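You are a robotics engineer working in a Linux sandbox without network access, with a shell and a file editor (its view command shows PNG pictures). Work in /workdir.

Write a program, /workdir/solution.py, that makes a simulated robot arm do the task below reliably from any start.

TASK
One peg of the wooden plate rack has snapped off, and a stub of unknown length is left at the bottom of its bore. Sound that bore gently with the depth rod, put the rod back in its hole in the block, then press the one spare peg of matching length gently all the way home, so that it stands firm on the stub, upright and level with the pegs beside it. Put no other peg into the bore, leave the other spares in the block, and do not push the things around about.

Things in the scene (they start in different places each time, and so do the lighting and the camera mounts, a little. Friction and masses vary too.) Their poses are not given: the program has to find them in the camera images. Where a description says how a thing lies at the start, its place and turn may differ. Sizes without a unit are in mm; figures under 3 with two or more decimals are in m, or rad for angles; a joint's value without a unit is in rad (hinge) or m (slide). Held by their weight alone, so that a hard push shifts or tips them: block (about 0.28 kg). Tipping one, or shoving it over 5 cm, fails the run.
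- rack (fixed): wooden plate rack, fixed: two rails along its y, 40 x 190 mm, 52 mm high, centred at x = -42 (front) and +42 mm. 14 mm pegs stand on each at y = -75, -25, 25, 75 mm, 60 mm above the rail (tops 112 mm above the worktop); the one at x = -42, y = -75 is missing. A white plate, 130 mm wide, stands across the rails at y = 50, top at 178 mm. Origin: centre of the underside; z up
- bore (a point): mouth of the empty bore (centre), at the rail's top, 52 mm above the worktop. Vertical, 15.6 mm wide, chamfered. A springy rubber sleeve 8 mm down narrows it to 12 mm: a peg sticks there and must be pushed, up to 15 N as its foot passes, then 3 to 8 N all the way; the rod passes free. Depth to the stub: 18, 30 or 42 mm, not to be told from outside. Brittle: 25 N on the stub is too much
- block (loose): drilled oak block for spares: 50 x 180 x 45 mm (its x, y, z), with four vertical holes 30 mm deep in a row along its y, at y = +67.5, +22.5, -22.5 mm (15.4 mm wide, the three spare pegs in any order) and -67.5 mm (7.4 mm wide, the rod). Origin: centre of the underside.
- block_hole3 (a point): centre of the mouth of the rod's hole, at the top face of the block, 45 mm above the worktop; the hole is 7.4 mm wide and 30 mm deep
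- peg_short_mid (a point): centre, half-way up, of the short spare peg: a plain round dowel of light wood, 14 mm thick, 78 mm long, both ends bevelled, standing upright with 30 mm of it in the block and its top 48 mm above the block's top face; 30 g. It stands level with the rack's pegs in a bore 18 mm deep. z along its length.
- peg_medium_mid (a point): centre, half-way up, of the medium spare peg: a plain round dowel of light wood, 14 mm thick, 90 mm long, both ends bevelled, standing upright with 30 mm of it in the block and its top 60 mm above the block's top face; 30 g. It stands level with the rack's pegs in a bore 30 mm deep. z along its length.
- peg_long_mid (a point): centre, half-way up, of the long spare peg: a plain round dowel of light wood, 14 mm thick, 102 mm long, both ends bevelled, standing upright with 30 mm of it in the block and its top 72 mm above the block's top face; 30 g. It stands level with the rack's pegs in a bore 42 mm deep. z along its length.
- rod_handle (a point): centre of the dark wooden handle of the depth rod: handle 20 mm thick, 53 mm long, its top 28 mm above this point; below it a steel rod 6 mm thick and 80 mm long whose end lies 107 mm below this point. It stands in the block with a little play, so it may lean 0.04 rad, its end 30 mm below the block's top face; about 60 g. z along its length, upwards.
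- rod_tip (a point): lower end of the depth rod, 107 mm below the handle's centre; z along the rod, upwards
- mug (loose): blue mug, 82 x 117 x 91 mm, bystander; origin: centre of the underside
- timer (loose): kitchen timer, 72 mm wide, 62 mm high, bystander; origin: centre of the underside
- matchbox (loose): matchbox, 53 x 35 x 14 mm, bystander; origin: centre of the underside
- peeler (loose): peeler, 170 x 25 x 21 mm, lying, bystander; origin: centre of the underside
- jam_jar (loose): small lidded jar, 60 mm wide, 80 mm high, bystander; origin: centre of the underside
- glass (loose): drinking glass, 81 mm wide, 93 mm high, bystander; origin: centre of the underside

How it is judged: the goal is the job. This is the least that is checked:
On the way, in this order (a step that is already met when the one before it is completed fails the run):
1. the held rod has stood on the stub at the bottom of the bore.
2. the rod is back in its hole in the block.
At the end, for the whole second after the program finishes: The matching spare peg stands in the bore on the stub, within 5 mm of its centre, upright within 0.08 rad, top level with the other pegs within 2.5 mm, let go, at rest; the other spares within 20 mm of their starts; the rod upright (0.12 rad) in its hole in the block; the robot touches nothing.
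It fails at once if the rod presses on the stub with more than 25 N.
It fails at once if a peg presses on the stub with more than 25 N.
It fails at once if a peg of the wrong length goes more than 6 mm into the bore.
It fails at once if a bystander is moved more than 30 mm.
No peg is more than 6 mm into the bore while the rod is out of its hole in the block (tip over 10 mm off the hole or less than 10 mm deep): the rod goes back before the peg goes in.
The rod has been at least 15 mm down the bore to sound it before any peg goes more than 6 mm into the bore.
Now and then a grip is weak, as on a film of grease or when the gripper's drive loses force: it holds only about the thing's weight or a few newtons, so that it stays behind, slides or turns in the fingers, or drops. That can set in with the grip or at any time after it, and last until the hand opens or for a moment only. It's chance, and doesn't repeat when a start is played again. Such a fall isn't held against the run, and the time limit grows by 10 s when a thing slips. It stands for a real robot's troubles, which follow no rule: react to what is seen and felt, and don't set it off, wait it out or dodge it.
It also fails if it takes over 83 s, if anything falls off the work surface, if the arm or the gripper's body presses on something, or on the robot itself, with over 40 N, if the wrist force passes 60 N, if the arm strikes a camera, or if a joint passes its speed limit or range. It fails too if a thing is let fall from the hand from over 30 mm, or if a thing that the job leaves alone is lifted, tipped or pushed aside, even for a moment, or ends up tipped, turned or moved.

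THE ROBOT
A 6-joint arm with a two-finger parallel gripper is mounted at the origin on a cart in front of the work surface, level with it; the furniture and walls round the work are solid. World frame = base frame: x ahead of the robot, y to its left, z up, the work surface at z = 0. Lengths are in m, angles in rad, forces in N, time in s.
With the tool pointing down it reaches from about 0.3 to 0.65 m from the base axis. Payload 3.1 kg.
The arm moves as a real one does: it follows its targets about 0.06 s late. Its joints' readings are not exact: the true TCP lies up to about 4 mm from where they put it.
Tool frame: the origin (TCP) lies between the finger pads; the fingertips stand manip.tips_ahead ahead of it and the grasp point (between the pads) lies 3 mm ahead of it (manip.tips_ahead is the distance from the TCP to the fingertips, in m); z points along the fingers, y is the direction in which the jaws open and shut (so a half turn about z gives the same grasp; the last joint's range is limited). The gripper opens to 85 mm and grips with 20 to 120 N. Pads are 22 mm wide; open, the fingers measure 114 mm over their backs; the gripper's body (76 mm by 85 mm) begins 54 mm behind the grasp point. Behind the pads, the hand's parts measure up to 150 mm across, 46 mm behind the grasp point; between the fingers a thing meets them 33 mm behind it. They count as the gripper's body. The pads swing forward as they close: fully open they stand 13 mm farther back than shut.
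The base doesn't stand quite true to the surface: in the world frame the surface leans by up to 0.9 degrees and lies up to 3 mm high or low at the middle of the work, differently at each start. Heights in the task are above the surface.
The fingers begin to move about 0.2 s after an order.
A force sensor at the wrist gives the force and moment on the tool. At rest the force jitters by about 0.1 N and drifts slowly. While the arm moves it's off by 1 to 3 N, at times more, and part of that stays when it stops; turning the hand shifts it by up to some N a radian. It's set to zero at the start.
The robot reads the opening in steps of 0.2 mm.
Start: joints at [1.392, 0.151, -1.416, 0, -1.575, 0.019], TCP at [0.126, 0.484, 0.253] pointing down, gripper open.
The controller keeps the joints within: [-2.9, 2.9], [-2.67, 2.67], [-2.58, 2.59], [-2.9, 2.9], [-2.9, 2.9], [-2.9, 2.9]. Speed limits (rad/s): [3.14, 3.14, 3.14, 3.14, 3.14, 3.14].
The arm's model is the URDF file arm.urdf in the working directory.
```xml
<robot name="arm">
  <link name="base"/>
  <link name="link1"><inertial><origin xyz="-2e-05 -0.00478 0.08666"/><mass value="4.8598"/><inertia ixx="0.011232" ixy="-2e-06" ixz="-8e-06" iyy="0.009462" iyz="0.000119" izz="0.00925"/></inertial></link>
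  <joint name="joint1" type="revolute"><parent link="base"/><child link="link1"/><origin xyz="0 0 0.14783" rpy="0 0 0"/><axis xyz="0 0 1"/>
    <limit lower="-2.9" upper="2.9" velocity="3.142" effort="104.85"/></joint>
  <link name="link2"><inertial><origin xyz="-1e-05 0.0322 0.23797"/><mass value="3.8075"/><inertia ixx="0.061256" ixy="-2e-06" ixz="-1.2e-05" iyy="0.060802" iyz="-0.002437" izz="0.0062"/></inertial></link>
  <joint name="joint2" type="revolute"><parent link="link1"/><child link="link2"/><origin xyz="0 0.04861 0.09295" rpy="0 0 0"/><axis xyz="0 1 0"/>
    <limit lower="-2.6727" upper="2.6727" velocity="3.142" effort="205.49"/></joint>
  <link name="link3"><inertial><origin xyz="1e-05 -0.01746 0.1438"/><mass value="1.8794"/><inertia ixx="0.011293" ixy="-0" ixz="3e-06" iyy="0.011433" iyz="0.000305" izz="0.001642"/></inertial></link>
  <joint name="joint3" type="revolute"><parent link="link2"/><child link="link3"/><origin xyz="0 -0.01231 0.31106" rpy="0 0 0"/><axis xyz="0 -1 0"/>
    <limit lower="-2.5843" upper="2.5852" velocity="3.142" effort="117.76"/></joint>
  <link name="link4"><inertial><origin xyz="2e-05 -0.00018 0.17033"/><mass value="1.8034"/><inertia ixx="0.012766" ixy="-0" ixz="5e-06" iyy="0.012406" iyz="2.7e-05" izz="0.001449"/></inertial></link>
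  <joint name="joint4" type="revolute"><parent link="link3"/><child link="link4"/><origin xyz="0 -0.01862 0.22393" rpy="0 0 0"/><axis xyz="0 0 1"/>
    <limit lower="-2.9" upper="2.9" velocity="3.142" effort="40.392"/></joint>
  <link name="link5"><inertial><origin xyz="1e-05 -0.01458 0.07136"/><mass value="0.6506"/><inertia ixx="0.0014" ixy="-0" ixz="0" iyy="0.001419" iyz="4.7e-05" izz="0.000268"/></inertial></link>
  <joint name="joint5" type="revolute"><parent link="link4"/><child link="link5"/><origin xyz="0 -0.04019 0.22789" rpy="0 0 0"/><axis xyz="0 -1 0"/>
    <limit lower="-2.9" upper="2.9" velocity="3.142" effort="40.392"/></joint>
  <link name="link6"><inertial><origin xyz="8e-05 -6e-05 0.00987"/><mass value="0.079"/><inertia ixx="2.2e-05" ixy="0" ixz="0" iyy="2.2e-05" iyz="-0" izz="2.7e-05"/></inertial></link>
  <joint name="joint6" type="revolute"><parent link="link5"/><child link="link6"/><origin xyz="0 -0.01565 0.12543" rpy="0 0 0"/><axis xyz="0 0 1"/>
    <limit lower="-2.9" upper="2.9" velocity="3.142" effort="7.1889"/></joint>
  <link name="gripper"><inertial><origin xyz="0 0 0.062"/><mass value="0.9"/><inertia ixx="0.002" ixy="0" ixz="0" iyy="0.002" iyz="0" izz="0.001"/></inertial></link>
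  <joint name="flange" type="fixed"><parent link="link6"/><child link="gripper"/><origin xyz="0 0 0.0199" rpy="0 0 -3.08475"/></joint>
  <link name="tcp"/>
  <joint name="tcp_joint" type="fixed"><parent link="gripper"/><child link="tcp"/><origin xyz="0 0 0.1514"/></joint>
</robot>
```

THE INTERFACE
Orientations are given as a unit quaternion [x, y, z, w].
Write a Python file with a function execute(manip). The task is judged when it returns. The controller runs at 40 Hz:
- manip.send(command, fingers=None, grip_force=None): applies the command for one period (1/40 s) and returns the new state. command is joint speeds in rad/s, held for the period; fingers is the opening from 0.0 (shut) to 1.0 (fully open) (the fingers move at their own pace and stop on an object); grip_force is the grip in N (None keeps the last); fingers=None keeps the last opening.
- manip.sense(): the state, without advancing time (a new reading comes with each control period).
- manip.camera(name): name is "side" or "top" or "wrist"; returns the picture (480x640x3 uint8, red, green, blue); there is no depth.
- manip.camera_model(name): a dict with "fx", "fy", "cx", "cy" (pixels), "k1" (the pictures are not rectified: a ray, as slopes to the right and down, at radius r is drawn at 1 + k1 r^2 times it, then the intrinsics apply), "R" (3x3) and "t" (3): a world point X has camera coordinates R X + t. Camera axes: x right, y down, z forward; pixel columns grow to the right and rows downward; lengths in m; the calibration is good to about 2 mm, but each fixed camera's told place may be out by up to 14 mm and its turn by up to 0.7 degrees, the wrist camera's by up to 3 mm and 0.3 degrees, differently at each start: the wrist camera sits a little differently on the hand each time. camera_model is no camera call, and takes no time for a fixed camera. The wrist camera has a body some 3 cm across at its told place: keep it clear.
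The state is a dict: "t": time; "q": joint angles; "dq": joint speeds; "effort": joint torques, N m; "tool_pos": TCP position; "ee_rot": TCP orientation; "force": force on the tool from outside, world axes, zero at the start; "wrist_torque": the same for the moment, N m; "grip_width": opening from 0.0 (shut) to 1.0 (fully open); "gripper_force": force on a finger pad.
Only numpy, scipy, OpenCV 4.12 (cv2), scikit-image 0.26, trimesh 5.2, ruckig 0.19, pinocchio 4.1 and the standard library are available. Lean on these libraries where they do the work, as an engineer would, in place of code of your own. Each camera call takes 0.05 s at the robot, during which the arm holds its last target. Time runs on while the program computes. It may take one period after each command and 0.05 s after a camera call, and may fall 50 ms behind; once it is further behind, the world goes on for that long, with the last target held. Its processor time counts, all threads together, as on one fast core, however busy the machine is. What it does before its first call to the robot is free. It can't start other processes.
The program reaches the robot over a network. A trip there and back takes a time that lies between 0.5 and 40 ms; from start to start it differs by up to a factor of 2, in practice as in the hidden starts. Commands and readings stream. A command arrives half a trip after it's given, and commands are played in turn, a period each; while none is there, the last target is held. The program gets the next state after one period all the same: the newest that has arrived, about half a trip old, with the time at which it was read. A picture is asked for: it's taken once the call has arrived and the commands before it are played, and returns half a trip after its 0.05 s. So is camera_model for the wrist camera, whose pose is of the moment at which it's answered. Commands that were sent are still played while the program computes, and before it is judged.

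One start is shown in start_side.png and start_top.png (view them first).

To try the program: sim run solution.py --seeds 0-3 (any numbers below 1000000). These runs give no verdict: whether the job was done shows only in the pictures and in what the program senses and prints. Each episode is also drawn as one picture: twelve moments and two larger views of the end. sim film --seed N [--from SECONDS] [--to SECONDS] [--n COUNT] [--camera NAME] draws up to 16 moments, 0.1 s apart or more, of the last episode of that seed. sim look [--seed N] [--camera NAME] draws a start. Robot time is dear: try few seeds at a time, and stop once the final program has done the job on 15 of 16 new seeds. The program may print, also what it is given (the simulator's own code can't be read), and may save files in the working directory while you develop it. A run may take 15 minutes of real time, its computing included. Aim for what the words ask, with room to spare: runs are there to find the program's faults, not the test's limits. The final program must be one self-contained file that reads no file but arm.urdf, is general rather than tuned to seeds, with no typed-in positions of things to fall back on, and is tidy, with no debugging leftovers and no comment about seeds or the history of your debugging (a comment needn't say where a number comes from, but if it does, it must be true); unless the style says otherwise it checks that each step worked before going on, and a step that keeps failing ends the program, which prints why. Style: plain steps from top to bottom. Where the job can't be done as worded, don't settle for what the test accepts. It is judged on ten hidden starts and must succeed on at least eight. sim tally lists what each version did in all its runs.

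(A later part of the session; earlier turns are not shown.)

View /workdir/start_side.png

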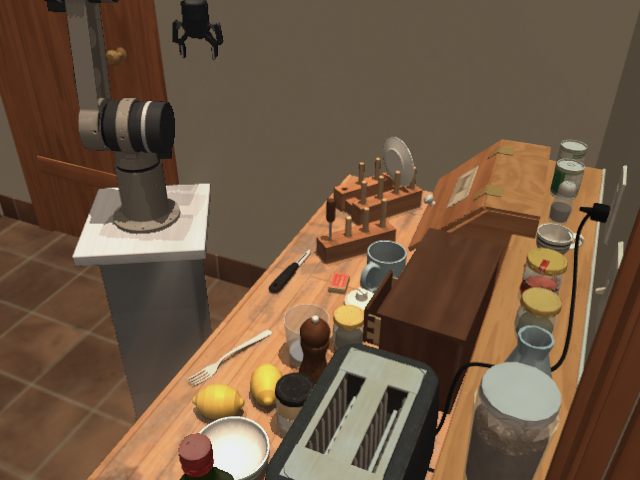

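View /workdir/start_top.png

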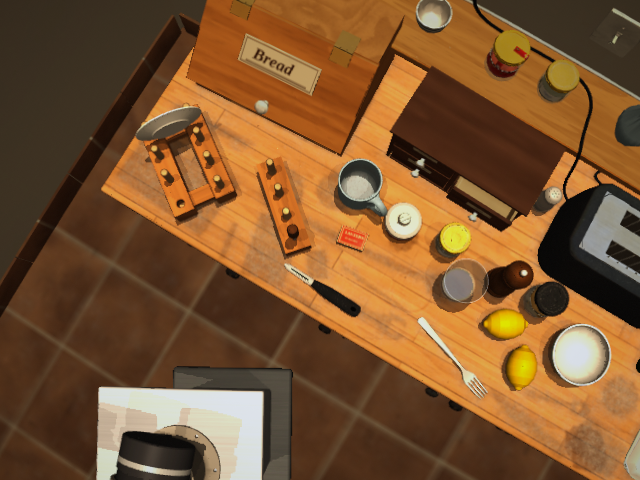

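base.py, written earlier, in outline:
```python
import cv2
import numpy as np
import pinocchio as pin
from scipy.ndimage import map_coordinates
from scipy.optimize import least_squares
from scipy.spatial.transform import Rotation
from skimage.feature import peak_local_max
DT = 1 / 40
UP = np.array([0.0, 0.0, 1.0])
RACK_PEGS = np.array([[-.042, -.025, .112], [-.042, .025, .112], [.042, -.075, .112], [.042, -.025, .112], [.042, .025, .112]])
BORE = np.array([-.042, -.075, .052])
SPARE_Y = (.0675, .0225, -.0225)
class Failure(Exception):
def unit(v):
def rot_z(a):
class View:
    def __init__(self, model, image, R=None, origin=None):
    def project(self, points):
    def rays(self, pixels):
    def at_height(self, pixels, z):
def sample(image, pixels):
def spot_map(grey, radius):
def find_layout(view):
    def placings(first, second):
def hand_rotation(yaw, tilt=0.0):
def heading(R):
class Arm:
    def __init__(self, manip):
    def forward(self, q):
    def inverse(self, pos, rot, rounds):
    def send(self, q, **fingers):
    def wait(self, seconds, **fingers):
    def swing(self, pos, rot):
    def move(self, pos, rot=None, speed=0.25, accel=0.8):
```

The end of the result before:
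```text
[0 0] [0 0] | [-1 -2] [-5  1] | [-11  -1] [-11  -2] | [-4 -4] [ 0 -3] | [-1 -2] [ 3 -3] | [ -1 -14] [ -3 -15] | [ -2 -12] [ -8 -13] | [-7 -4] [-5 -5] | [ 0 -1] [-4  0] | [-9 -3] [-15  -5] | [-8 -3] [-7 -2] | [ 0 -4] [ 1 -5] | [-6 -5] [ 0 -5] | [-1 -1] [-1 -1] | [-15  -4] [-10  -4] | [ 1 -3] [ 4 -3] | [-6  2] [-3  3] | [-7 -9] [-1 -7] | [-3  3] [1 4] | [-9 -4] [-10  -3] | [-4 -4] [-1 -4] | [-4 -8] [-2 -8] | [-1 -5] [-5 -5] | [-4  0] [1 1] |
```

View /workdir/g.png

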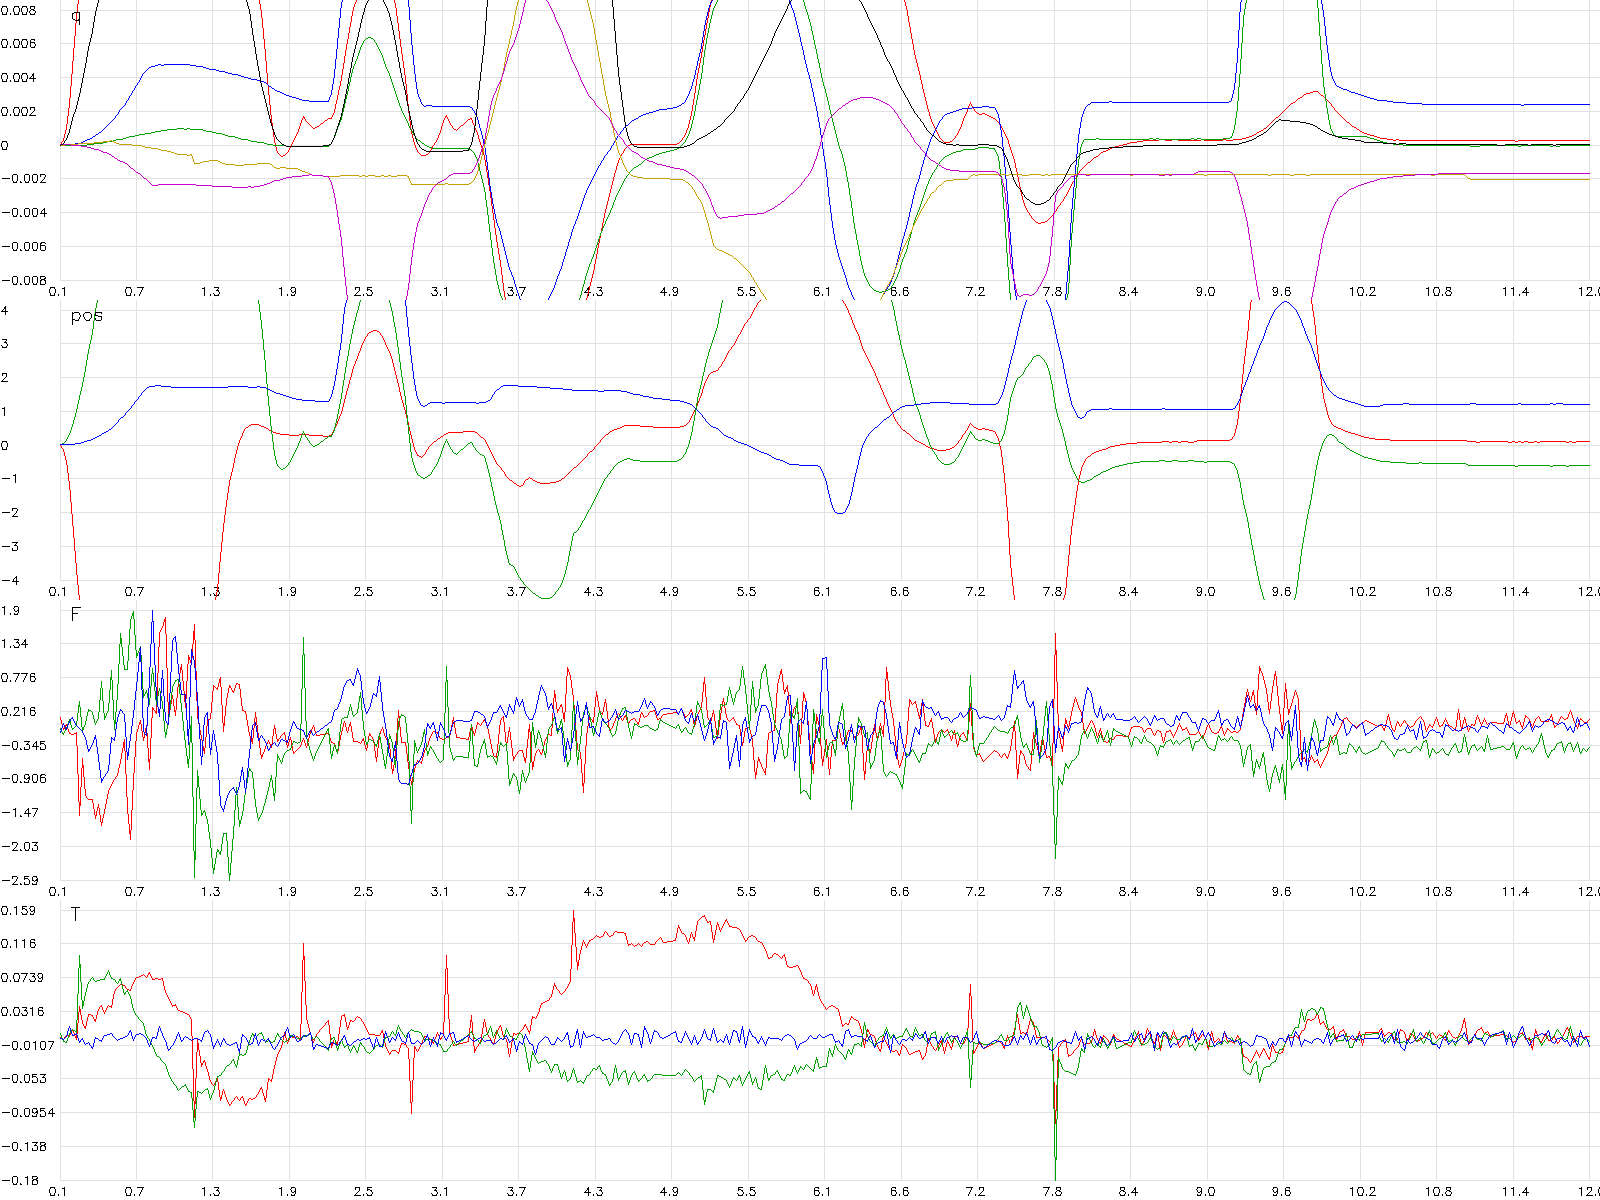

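```bash
cd /workdir; python -c "
import cv2,numpy as np,glob,pickle
D=[pickle.load(open(f,'rb')) for f in sorted(glob.glob('d/w_*'))]
rows=[]
for d,i in ((D[1],0),(D[1],4),(D[0],3)):
  im=d['shots'][i][2];L=np.log(cv2.GaussianBlur(im.astype(np.float32),(0,0),.8)+4)
  g=lambda a:cv2.cvtColor(np.clip(a*255,0,255).astype(np.uint8),cv2.COLOR_GRAY2BGR)
  rows.append(np.hstack([im[...,::-1],g((L[...,1]-L[...,0]+.55)/.55),g((L[...,2]-L[...,0]+1)/1)]))
cv2.imwrite('m.png',np.vstack(rows))
"
```

View /workdir/m.png

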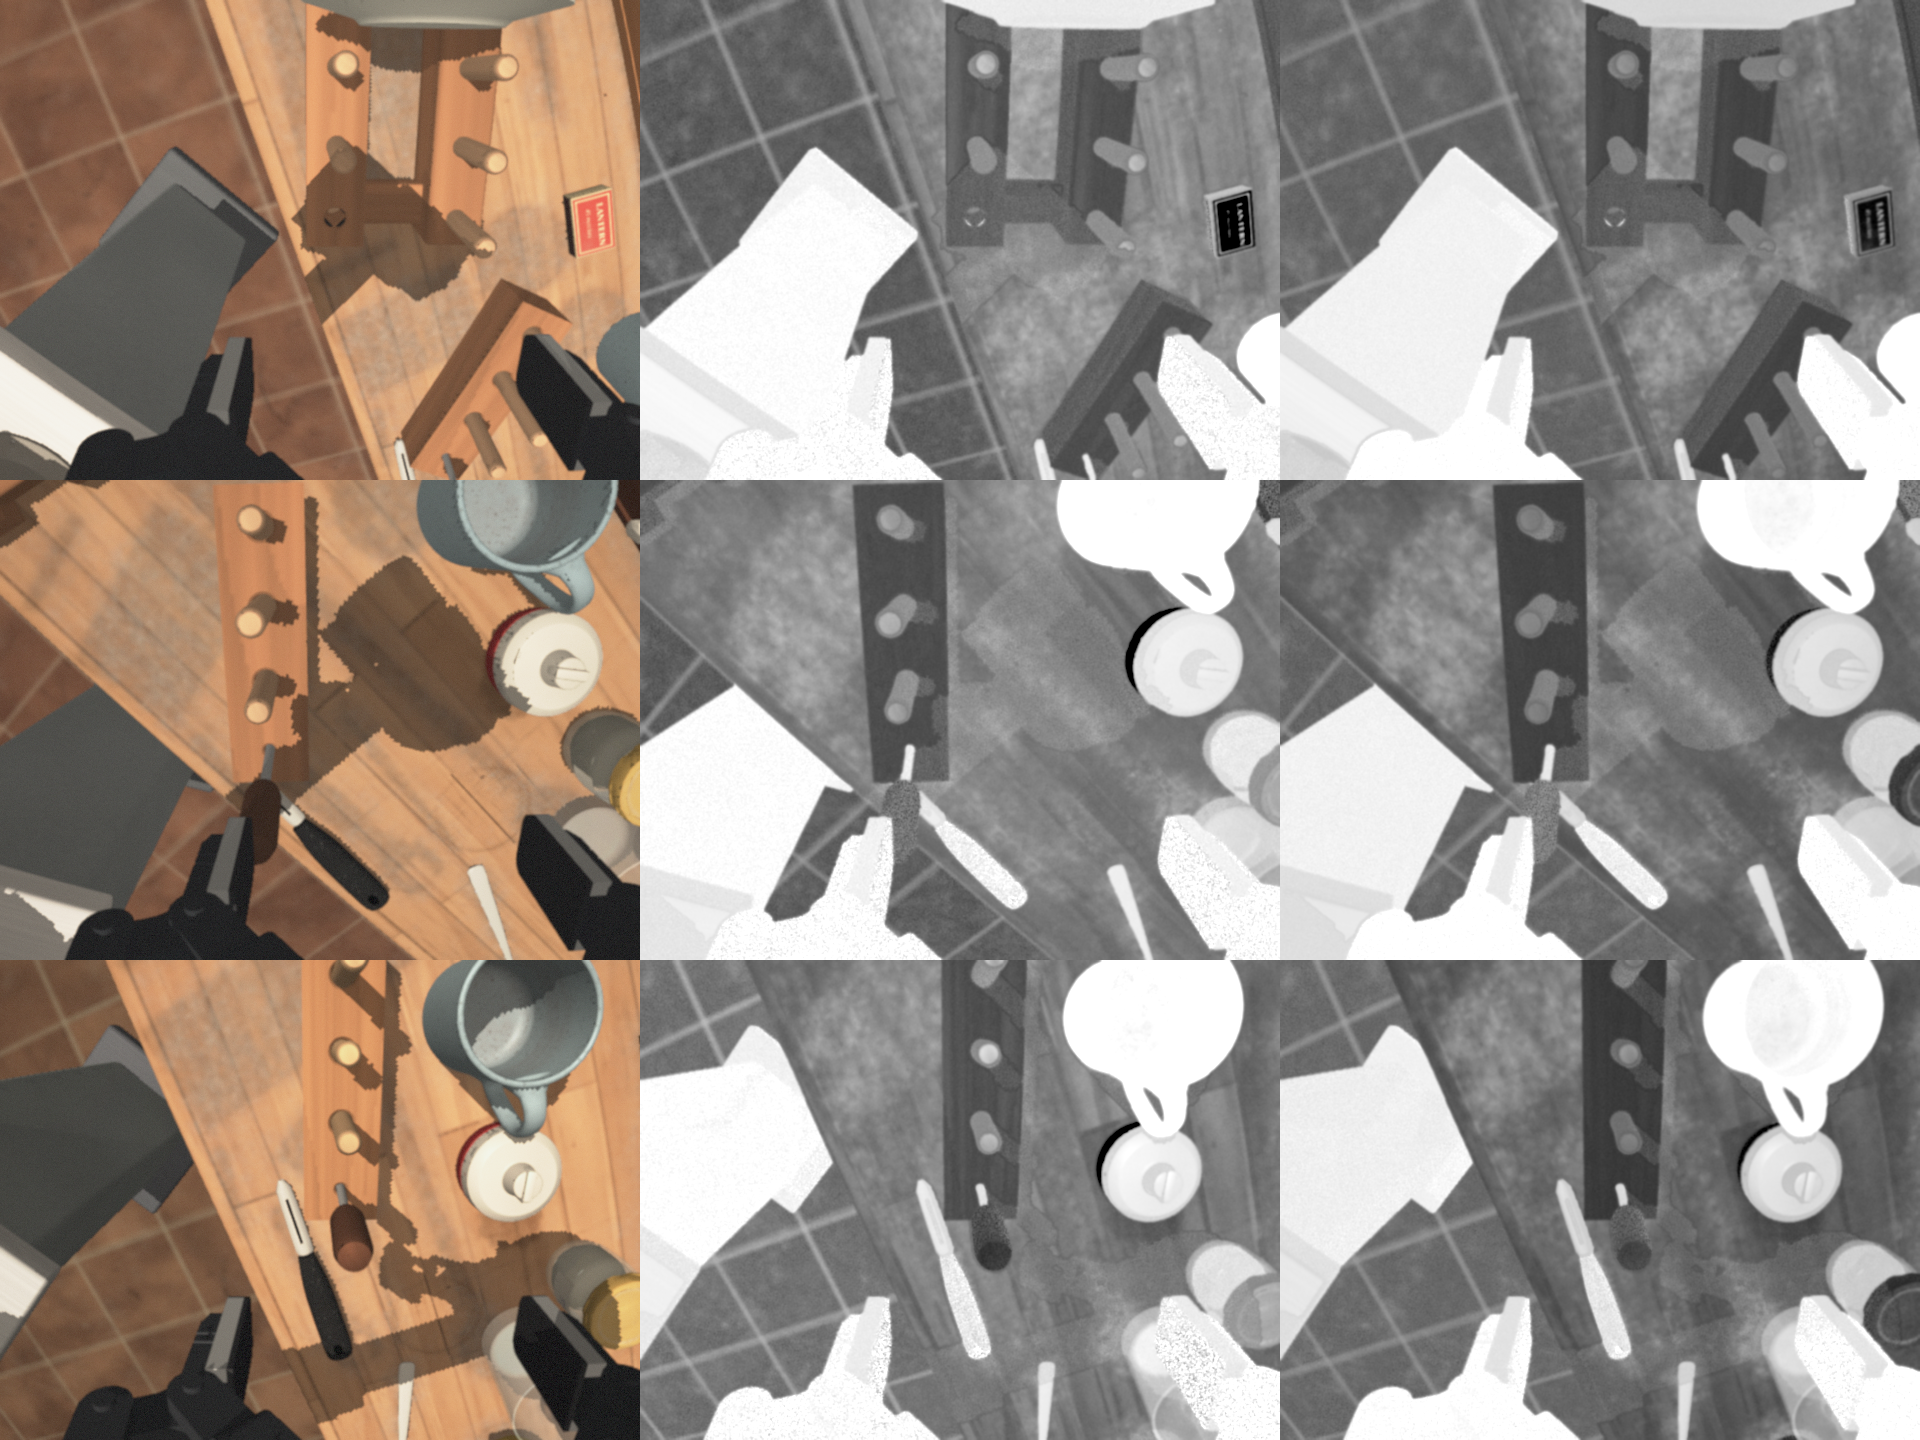

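```bash
cd /workdir; cat > vis.py <<'E'
from base import *
from dataclasses import dataclass
from functools import cached_property
from itertools import permutations, product

@dataclass
class Pose:
    R: np.ndarray
    p: np.ndarray
    def __matmul__(self, other):
        if isinstance(other, Pose):
            return Pose(self.R @ other.R, self.R @ other.p + self.p)
        return np.asarray(other) @ self.R.T + self.p
    def inv(self):
        return Pose(self.R.T, -self.R.T @ self.p)
    def nudged(self, x):
        return self @ Pose(pin.exp3(np.asarray(x[3:], float)), np.asarray(x[:3], float))
def shift(x=0., y=0., z=0.):
    return Pose(np.eye(3), np.array([x, y, z]))

class Pic:
    def __init__(self, model, image):
        self.f = np.array([model["fx"], model["fy"]])
        self.c = np.array([model["cx"], model["cy"]])
        self.k1 = model["k1"]
        self.pose = Pose(np.array(model["R"]), np.array(model["t"])).inv()
        self.raw=image
        rgb = cv2.GaussianBlur(image.astype(np.float32), (0, 0), 0.8)
        self.charts = np.array([np.log((rgb[..., 1] + 1) / (rgb[..., 0] + 1)), rgb.sum(-1) / 750])
        self.blinds = []
    def pixels(self, p):
        s = p[..., :2] / p[..., 2:]
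        return s * (1 + self.k1 * (s ** 2).sum(-1, keepdims=True)) * self.f + self.c
    def read(self, chart, px, order=1):
        return map_coordinates(self.charts, [np.broadcast_to(chart, px.shape[:-1]), px[..., 1], px[..., 0]], order=order, mode="nearest")

HUE, LIGHT = 0, 1
OAK, PALE, DARK, BRIGHT, ANY, HIDES = (HUE, 1), (HUE, -1), (LIGHT, 1), (LIGHT, -1), (LIGHT, 0), None
def box(xs, ys, zs):
    return np.array(list(product(xs, ys, zs)))
def cylinder(x, y, radius, bottom, top, bevel_bottom=0.0, bevel_top=0.0):
    a = np.linspace(0, 2 * np.pi, 28, endpoint=False)
    rims = [(radius - bevel_bottom, bottom), (radius, bottom + bevel_bottom), (radius, top - bevel_top), (radius - bevel_top, top)]
    return np.vstack([np.c_[x + r * np.cos(a), y + r * np.sin(a), np.full_like(a, z)] for r, z in rims])

class Outline:
    """Points on the visible silhouettes of convex parts, which are listed from back to front."""
    def __init__(self, view, pose, parts, spacing=3.0):
        self.view = view
        local = view.pose.inv() @ pose
        covered = np.ones((480, 640), np.uint8)
        covered[5:-5, 5:-5] = 0
        def ring(vertices):
            return vertices[cv2.convexHull((vertices[:, :2] / vertices[:, 2:]).astype(np.float32), returnPoints=False)[:, 0]]
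        def cover(corners):
            polygon = [np.round(view.pixels(corners)).astype(np.int32)]
            cv2.fillPoly(covered, polygon, 1)
            cv2.polylines(covered, polygon, True, 1, 4)
        for blind in view.blinds:
            cover(ring(blind))
        rows = []
        for index, (vertices, kind) in reversed(list(enumerate(parts))):
            corners = local @ vertices
            if len(corners) > 2:
                corners = ring(corners)
                corners = np.vstack([corners, corners[:1]])
            if kind is not HIDES:
                run = np.r_[0, np.cumsum(np.linalg.norm(np.diff(view.pixels(corners), axis=0), axis=1))]
                at = np.arange(spacing / 2, run[-1], spacing)
                points, before, after = (np.stack([np.interp(at + d, run, c) for c in corners.T], 1) for d in (0, -1, 1))
                tangent = unit(view.pixels(after) - view.pixels(before))
                u, v = np.clip(np.round(view.pixels(points)).astype(int), 0, [639, 479]).T
                rows.append(np.c_[local.inv() @ points, tangent[:, 1], -tangent[:, 0], np.tile([*kind, index], (len(at), 1))][covered[v, u] == 0])
            if len(corners) > 2:
                cover(corners)
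        rows = np.vstack(rows)
        self.points, self.normals = rows[:, :3], rows[:, 3:5]
        self.chart, self.sign, self.part = rows[:, 5], rows[:, 6], rows[:, 7]

    def pixels(self, pose):
        return self.view.pixels(self.view.pose.inv() @ pose @ self.points)

    def contrast(self, pose, shifts, gap):
        """For each shift of the body, how well the outline lies on edges of the right kind (0 to 1)."""
        px = self.view.pixels(self.view.pose.inv() @ pose @ (self.points + shifts[:, None]))
        step = self.view.read(self.chart, px + gap * self.normals, 0) - self.view.read(self.chart, px - gap * self.normals, 0)
        return np.clip(np.where(self.sign == 0, abs(step), step * self.sign) / 0.1, -0.5, 1).mean(1)

    def edges(self, pose, reach):
        """The picture's edge across each point, and how far it can be trusted."""
        px = self.pixels(pose)
        offsets = np.arange(-reach - 1.5, reach + 1.51, 0.5)
        profile = self.view.read(self.chart[:, None], px[:, None] + offsets[:, None] * self.normals[:, None])
        step, offsets = profile[:, 4:] - profile[:, :-4], offsets[2:-2]
        step = np.where(self.sign[:, None] == 0, abs(step), step * self.sign[:, None])
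        peak = (step[:, 1:-1] >= step[:, 2:]) & (step[:, 1:-1] > step[:, :-2])
        merit = peak * np.sqrt(np.maximum(step[:, 1:-1], 0)) * np.exp(-0.5 * (offsets[1:-1] / reach) ** 2)
        i, k = np.arange(len(px)), merit.argmax(1)
        a, b, c = step[i, k], step[i, k + 1], step[i, k + 2]
        offset = offsets[k + 1] + np.clip(0.25 * (c - a) / np.maximum(2 * b - a - c, 1e-6), -0.25, 0.25)
        return px + offset[:, None] * self.normals, peak[i, k] * np.clip((b - 0.015) / 0.03, 0, 1)

def grid(*axes):
    return box(*[np.arange(-span, span + 1e-9, step) if span else [0.0] for span, step in axes])

def search(views, parts, poses, shifts, gap, spacing=9):
    scores = np.array([sum(Outline(v, pose, parts, spacing).contrast(pose, shifts, gap) for v in views) for pose in poses])
    i, k = np.unravel_index(scores.argmax(), scores.shape)
    return poses[i] @ shift(*shifts[k])

def fit(views, parts, prior, sigma, start=None, reaches=(5, 3, 2, 2)):
    """Returns the pose that lays the outlines on the edges, and the share of the outlines that found an edge."""
    start = prior.inv() @ (start or prior)
    x = np.r_[start.p, pin.log3(start.R)]
    for reach in reaches:
        pose = prior.nudged(x)
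        outlines = [Outline(v, pose, parts(v) if callable(parts) else parts) for v in views]
        found = [o.edges(pose, reach) for o in outlines]
        trust = np.concatenate([t for _, t in found])
        def misses(x):
            return np.concatenate([((o.pixels(prior.nudged(x)) - e) * o.normals).sum(1) for o, (e, _) in zip(outlines, found)])
        miss = misses(x)
        J = np.stack([(misses(x + 1e-5 * e) - miss) / 1e-5 for e in np.eye(6)], 1)
        dx = np.zeros(6)
        for _ in range(5):
            w = 0.5 * trust / (1 + ((miss + J @ dx) / (0.3 * reach)) ** 2)
            dx = -np.linalg.solve(J.T @ (w[:, None] * J) + np.diag(np.power(sigma, -2.0)), J.T @ (w * miss) + x / np.square(sigma))
        x = x + dx
    return prior.nudged(x), float(np.mean(trust * (abs(miss + J @ dx) < 1.2))) if len(trust) else 0.0

def rack_parts():
    rails = [(box((x - .02, x + .02), (-.095, .095), (0, .052)), OAK) for x in (-.042, .042)]
    crosspiece = [(box((-.022, .022), (-.085, -.055), (0, .03)), HIDES)]
    pegs = [(cylinder(x, y, .007, .052, .112, 0, .001), PALE) for x, y, _ in RACK_PEGS]
    return rails + crosspiece + pegs + [(box((-.065, .065), (.038, .12), (.052, .178)), HIDES)]
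def block_parts(lengths, rod=True):
    parts = [(box((-.025, .025), (-.09, .09), (0, .045)), OAK)]
    parts += [(cylinder(0, y, .007, .045, .015 + l, 0, .001), PALE) for y, l in zip(SPARE_Y, lengths) if l]
    if rod:
        parts += [(cylinder(0, -.0675, .003, .045, .097), PALE), (cylinder(0, -.0675, .013, .095, .152), HIDES)]
    return parts
def rod_parts(buried=0.0):
    return [(cylinder(0, 0, .003, -.107 + buried, -.025), PALE), (cylinder(0, 0, .010, -.025, .028,.002,.002), DARK)]
def draw(view, pose, parts, im=None, k=3):
    if im is None: im=cv2.resize(view.raw[...,::-1],None,fx=k,fy=k,interpolation=cv2.INTER_CUBIC)
    o=Outline(view,pose,parts);e,t=o.edges(pose,2);px=o.pixels(pose)
    for p,q,w in zip(px,e,t):
        ok=w>.5 and np.linalg.norm(p-q)<1.2
        cv2.circle(im,tuple(np.round((p+.5)*k-.5).astype(int)),1,(0,255,0) if ok else (255,0,0),-1)
    return im
E
cat > t3.py <<'E'
from vis import *
import glob,pickle,time
np.set_printoptions(precision=4,suppress=True,linewidth=200)
rows=[]
for f in sorted(glob.glob('d/w_*')):
    d=pickle.load(open(f,'rb'));V=[Pic(s[1],s[2]) for s in d['shots']]
    t=time.process_time()
    r0=Pose(d['rack'][1],d['rack'][0]);P=rack_parts()
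    r=search(V[:1],P,[r0.nudged([0,0,0,0,0,a]) for a in(-.04,0,.04)],grid((.039,.003),(.039,.003),(0,0)),4,14)
    r=search(V[:1],P,[r.nudged([0,0,0,0,0,a]) for a in(-.02,0,.02)],grid((.003,.0015),(.003,.0015),(.009,.003)),2.5)
    S=[.01,.01,.005,.01,.01,.05]
    r,q=fit(V[:2],P,r,S);print('rack',r.p-r0.p,r.R[:,2],q,time.process_time()-t)
    for v in V[:3]:
        a,q=fit([v],P,r,S);print('   ',a@BORE,a.R[:,2],q)
    b0=Pose(d['block'][1],d['block'][0]);P2=block_parts([.09]*3)
    b=search(V[3:4],P2,[b0.nudged([0,0,0,0,0,a]) for a in(-.06,-.03,0,.03,.06)],grid((.039,.003),(.039,.003),(0,0)),4,14)
    b=search(V[3:5],P2,[b.nudged([0,0,0,0,0,a]) for a in(-.02,0,.02)],grid((.003,.0015),(.003,.0015),(.009,.003)),2.5)
    b,q=fit(V[3:5],P2,b,S)
    sc={L:np.mean([Outline(v,b,[(c,k if k==PALE else HIDES) for c,k in block_parts(L)]).contrast(b,np.zeros((1,3)),2)[0] for v in V[3:5]]) for L in permutations((.078,.09,.102))}
    print(np.array(list(sc.values())));L=max(sc,key=sc.get);P2=block_parts(L)
    b,q=fit(V[3:5],P2,b,S);print('block',b.p-b0.p,b.R[:,2],q,L)
    for v in V[3:6]:
        a,q=fit([v],P2,b,S);print('   ',a@[0,-.0675,.045],a.R[:,2],q)
    rod,q=fit([V[3],V[5]],rod_parts(.03),b@shift(0,-.0675,.122),[.003,.003,.001,.03,.03,1e-4],reaches=(8,5,3,2,2));print('rod',(b.inv()@rod).p,(b.inv()@rod)@[0,0,-.077],q)
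    rows.append(np.hstack([draw(V[0],r,P)[:800,900:1600],draw(V[3],rod,rod_parts(.03),draw(V[3],b,P2))[150:950,850:1350],draw(V[5],rod,rod_parts(.03),draw(V[5],b,P2))[300:1100,950:1450]]))
cv2.imwrite('m.png',np.vstack(rows[:2]))
E
python t3.py
```

View /workdir/m.png

```text
rack [-0.0144 -0.0053  0.0008] [-0.0015 -0.0087  1.    ] 0.6662937543162449 0.091843793
    [ 0.4825 -0.0286  0.0519] [-0.0006 -0.0084  1.    ] 0.6758970844995102
    [ 0.4825 -0.0282  0.0534] [-0.0026 -0.0153  0.9999] 0.628191165885522
    [ 0.4833 -0.0292  0.0533] [-0.0033 -0.0072  1.    ] 0.6344939585371089
[0.7367 0.8128 0.8522 0.7967 0.9592 0.8237]
block [-0.011  -0.0047 -0.0001] [-0.0049 -0.0062  1.    ] 0.8512726936716334 (0.102, 0.078, 0.09)
    [ 0.3861 -0.2881  0.0469] [-0.013  -0.0068  0.9999] 0.851835940953353
    [ 0.3858 -0.288   0.0435] [-0.0067 -0.0072  1.    ] 0.9367419849955038
    [ 0.3857 -0.2885  0.045 ] [-0.0105  0.0031  0.9999] 0.8409895207892117
rod [-0.0002 -0.0682  0.1212] [ 0.0017 -0.0731  0.0444] 0.7926829268292683
rack [-0.0089 -0.0016  0.0015] [-0.0108  0.0029  0.9999] 0.5895644616249992 0.0720829329999999
    [ 0.4616 -0.0357  0.058 ] [-0.011  -0.0034  0.9999] 0.6925240046755191
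    [ 0.4622 -0.0369  0.0513] [-0.0125  0.0036  0.9999] 0.5978523467925994
    [ 0.4623 -0.0365  0.055 ] [-0.0068 -0.0147  0.9999] 0.5830536633049517
[0.789  0.921  0.7033 0.7933 0.8141 0.77  ]
block [-0.005   0.0001  0.0035] [-0.002  -0.0122  0.9999] 0.9153776953796577 (0.078, 0.102, 0.09)
    [ 0.3655 -0.2613  0.0482] [-0.0045 -0.0111  0.9999] 0.9195208362063523
    [ 0.3658 -0.2616  0.0498] [-0.0016 -0.0135  0.9999] 0.9377022275091019
    [ 0.3654 -0.2616  0.048 ] [-0.0025 -0.006   1.    ] 0.8658277523947193
rod [ 0.0002 -0.0722  0.1224] [ 0.0008 -0.0704  0.0454] 0.6339916612512322
rack [ 0.0192 -0.0008 -0.0062] [-0.0149  0.0094  0.9998] 0.6302016905183462 0.12768729099999998
    [0.5005 0.0057 0.0445] [-0.0177  0.0082  0.9998] 0.6435589759498609
    [0.5001 0.006  0.045 ] [-0.0158  0.0063  0.9999] 0.5873331219262007
    [0.5014 0.005  0.0462] [-0.031   0.0104  0.9995] 0.5503301837922253
[0.9339 0.7789 0.9238 0.7112 0.9162 0.8623]
block [ 0.02   -0.002  -0.0025] [-0.0128  0.017   0.9998] 0.8952907757395614 (0.078, 0.09, 0.102)
    [ 0.3679 -0.2761  0.0428] [-0.0114  0.0215  0.9997] 0.9123123912711494
    [ 0.3686 -0.2759  0.0433] [-0.0126  0.0107  0.9999] 0.8949861282062422
    [ 0.368  -0.276   0.0417] [-0.015   0.0238  0.9996] 0.7064067525683709
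rod [ 0.0001 -0.0716  0.1212] [ 0.0024 -0.0734  0.0442] 0.7811004391647954
```

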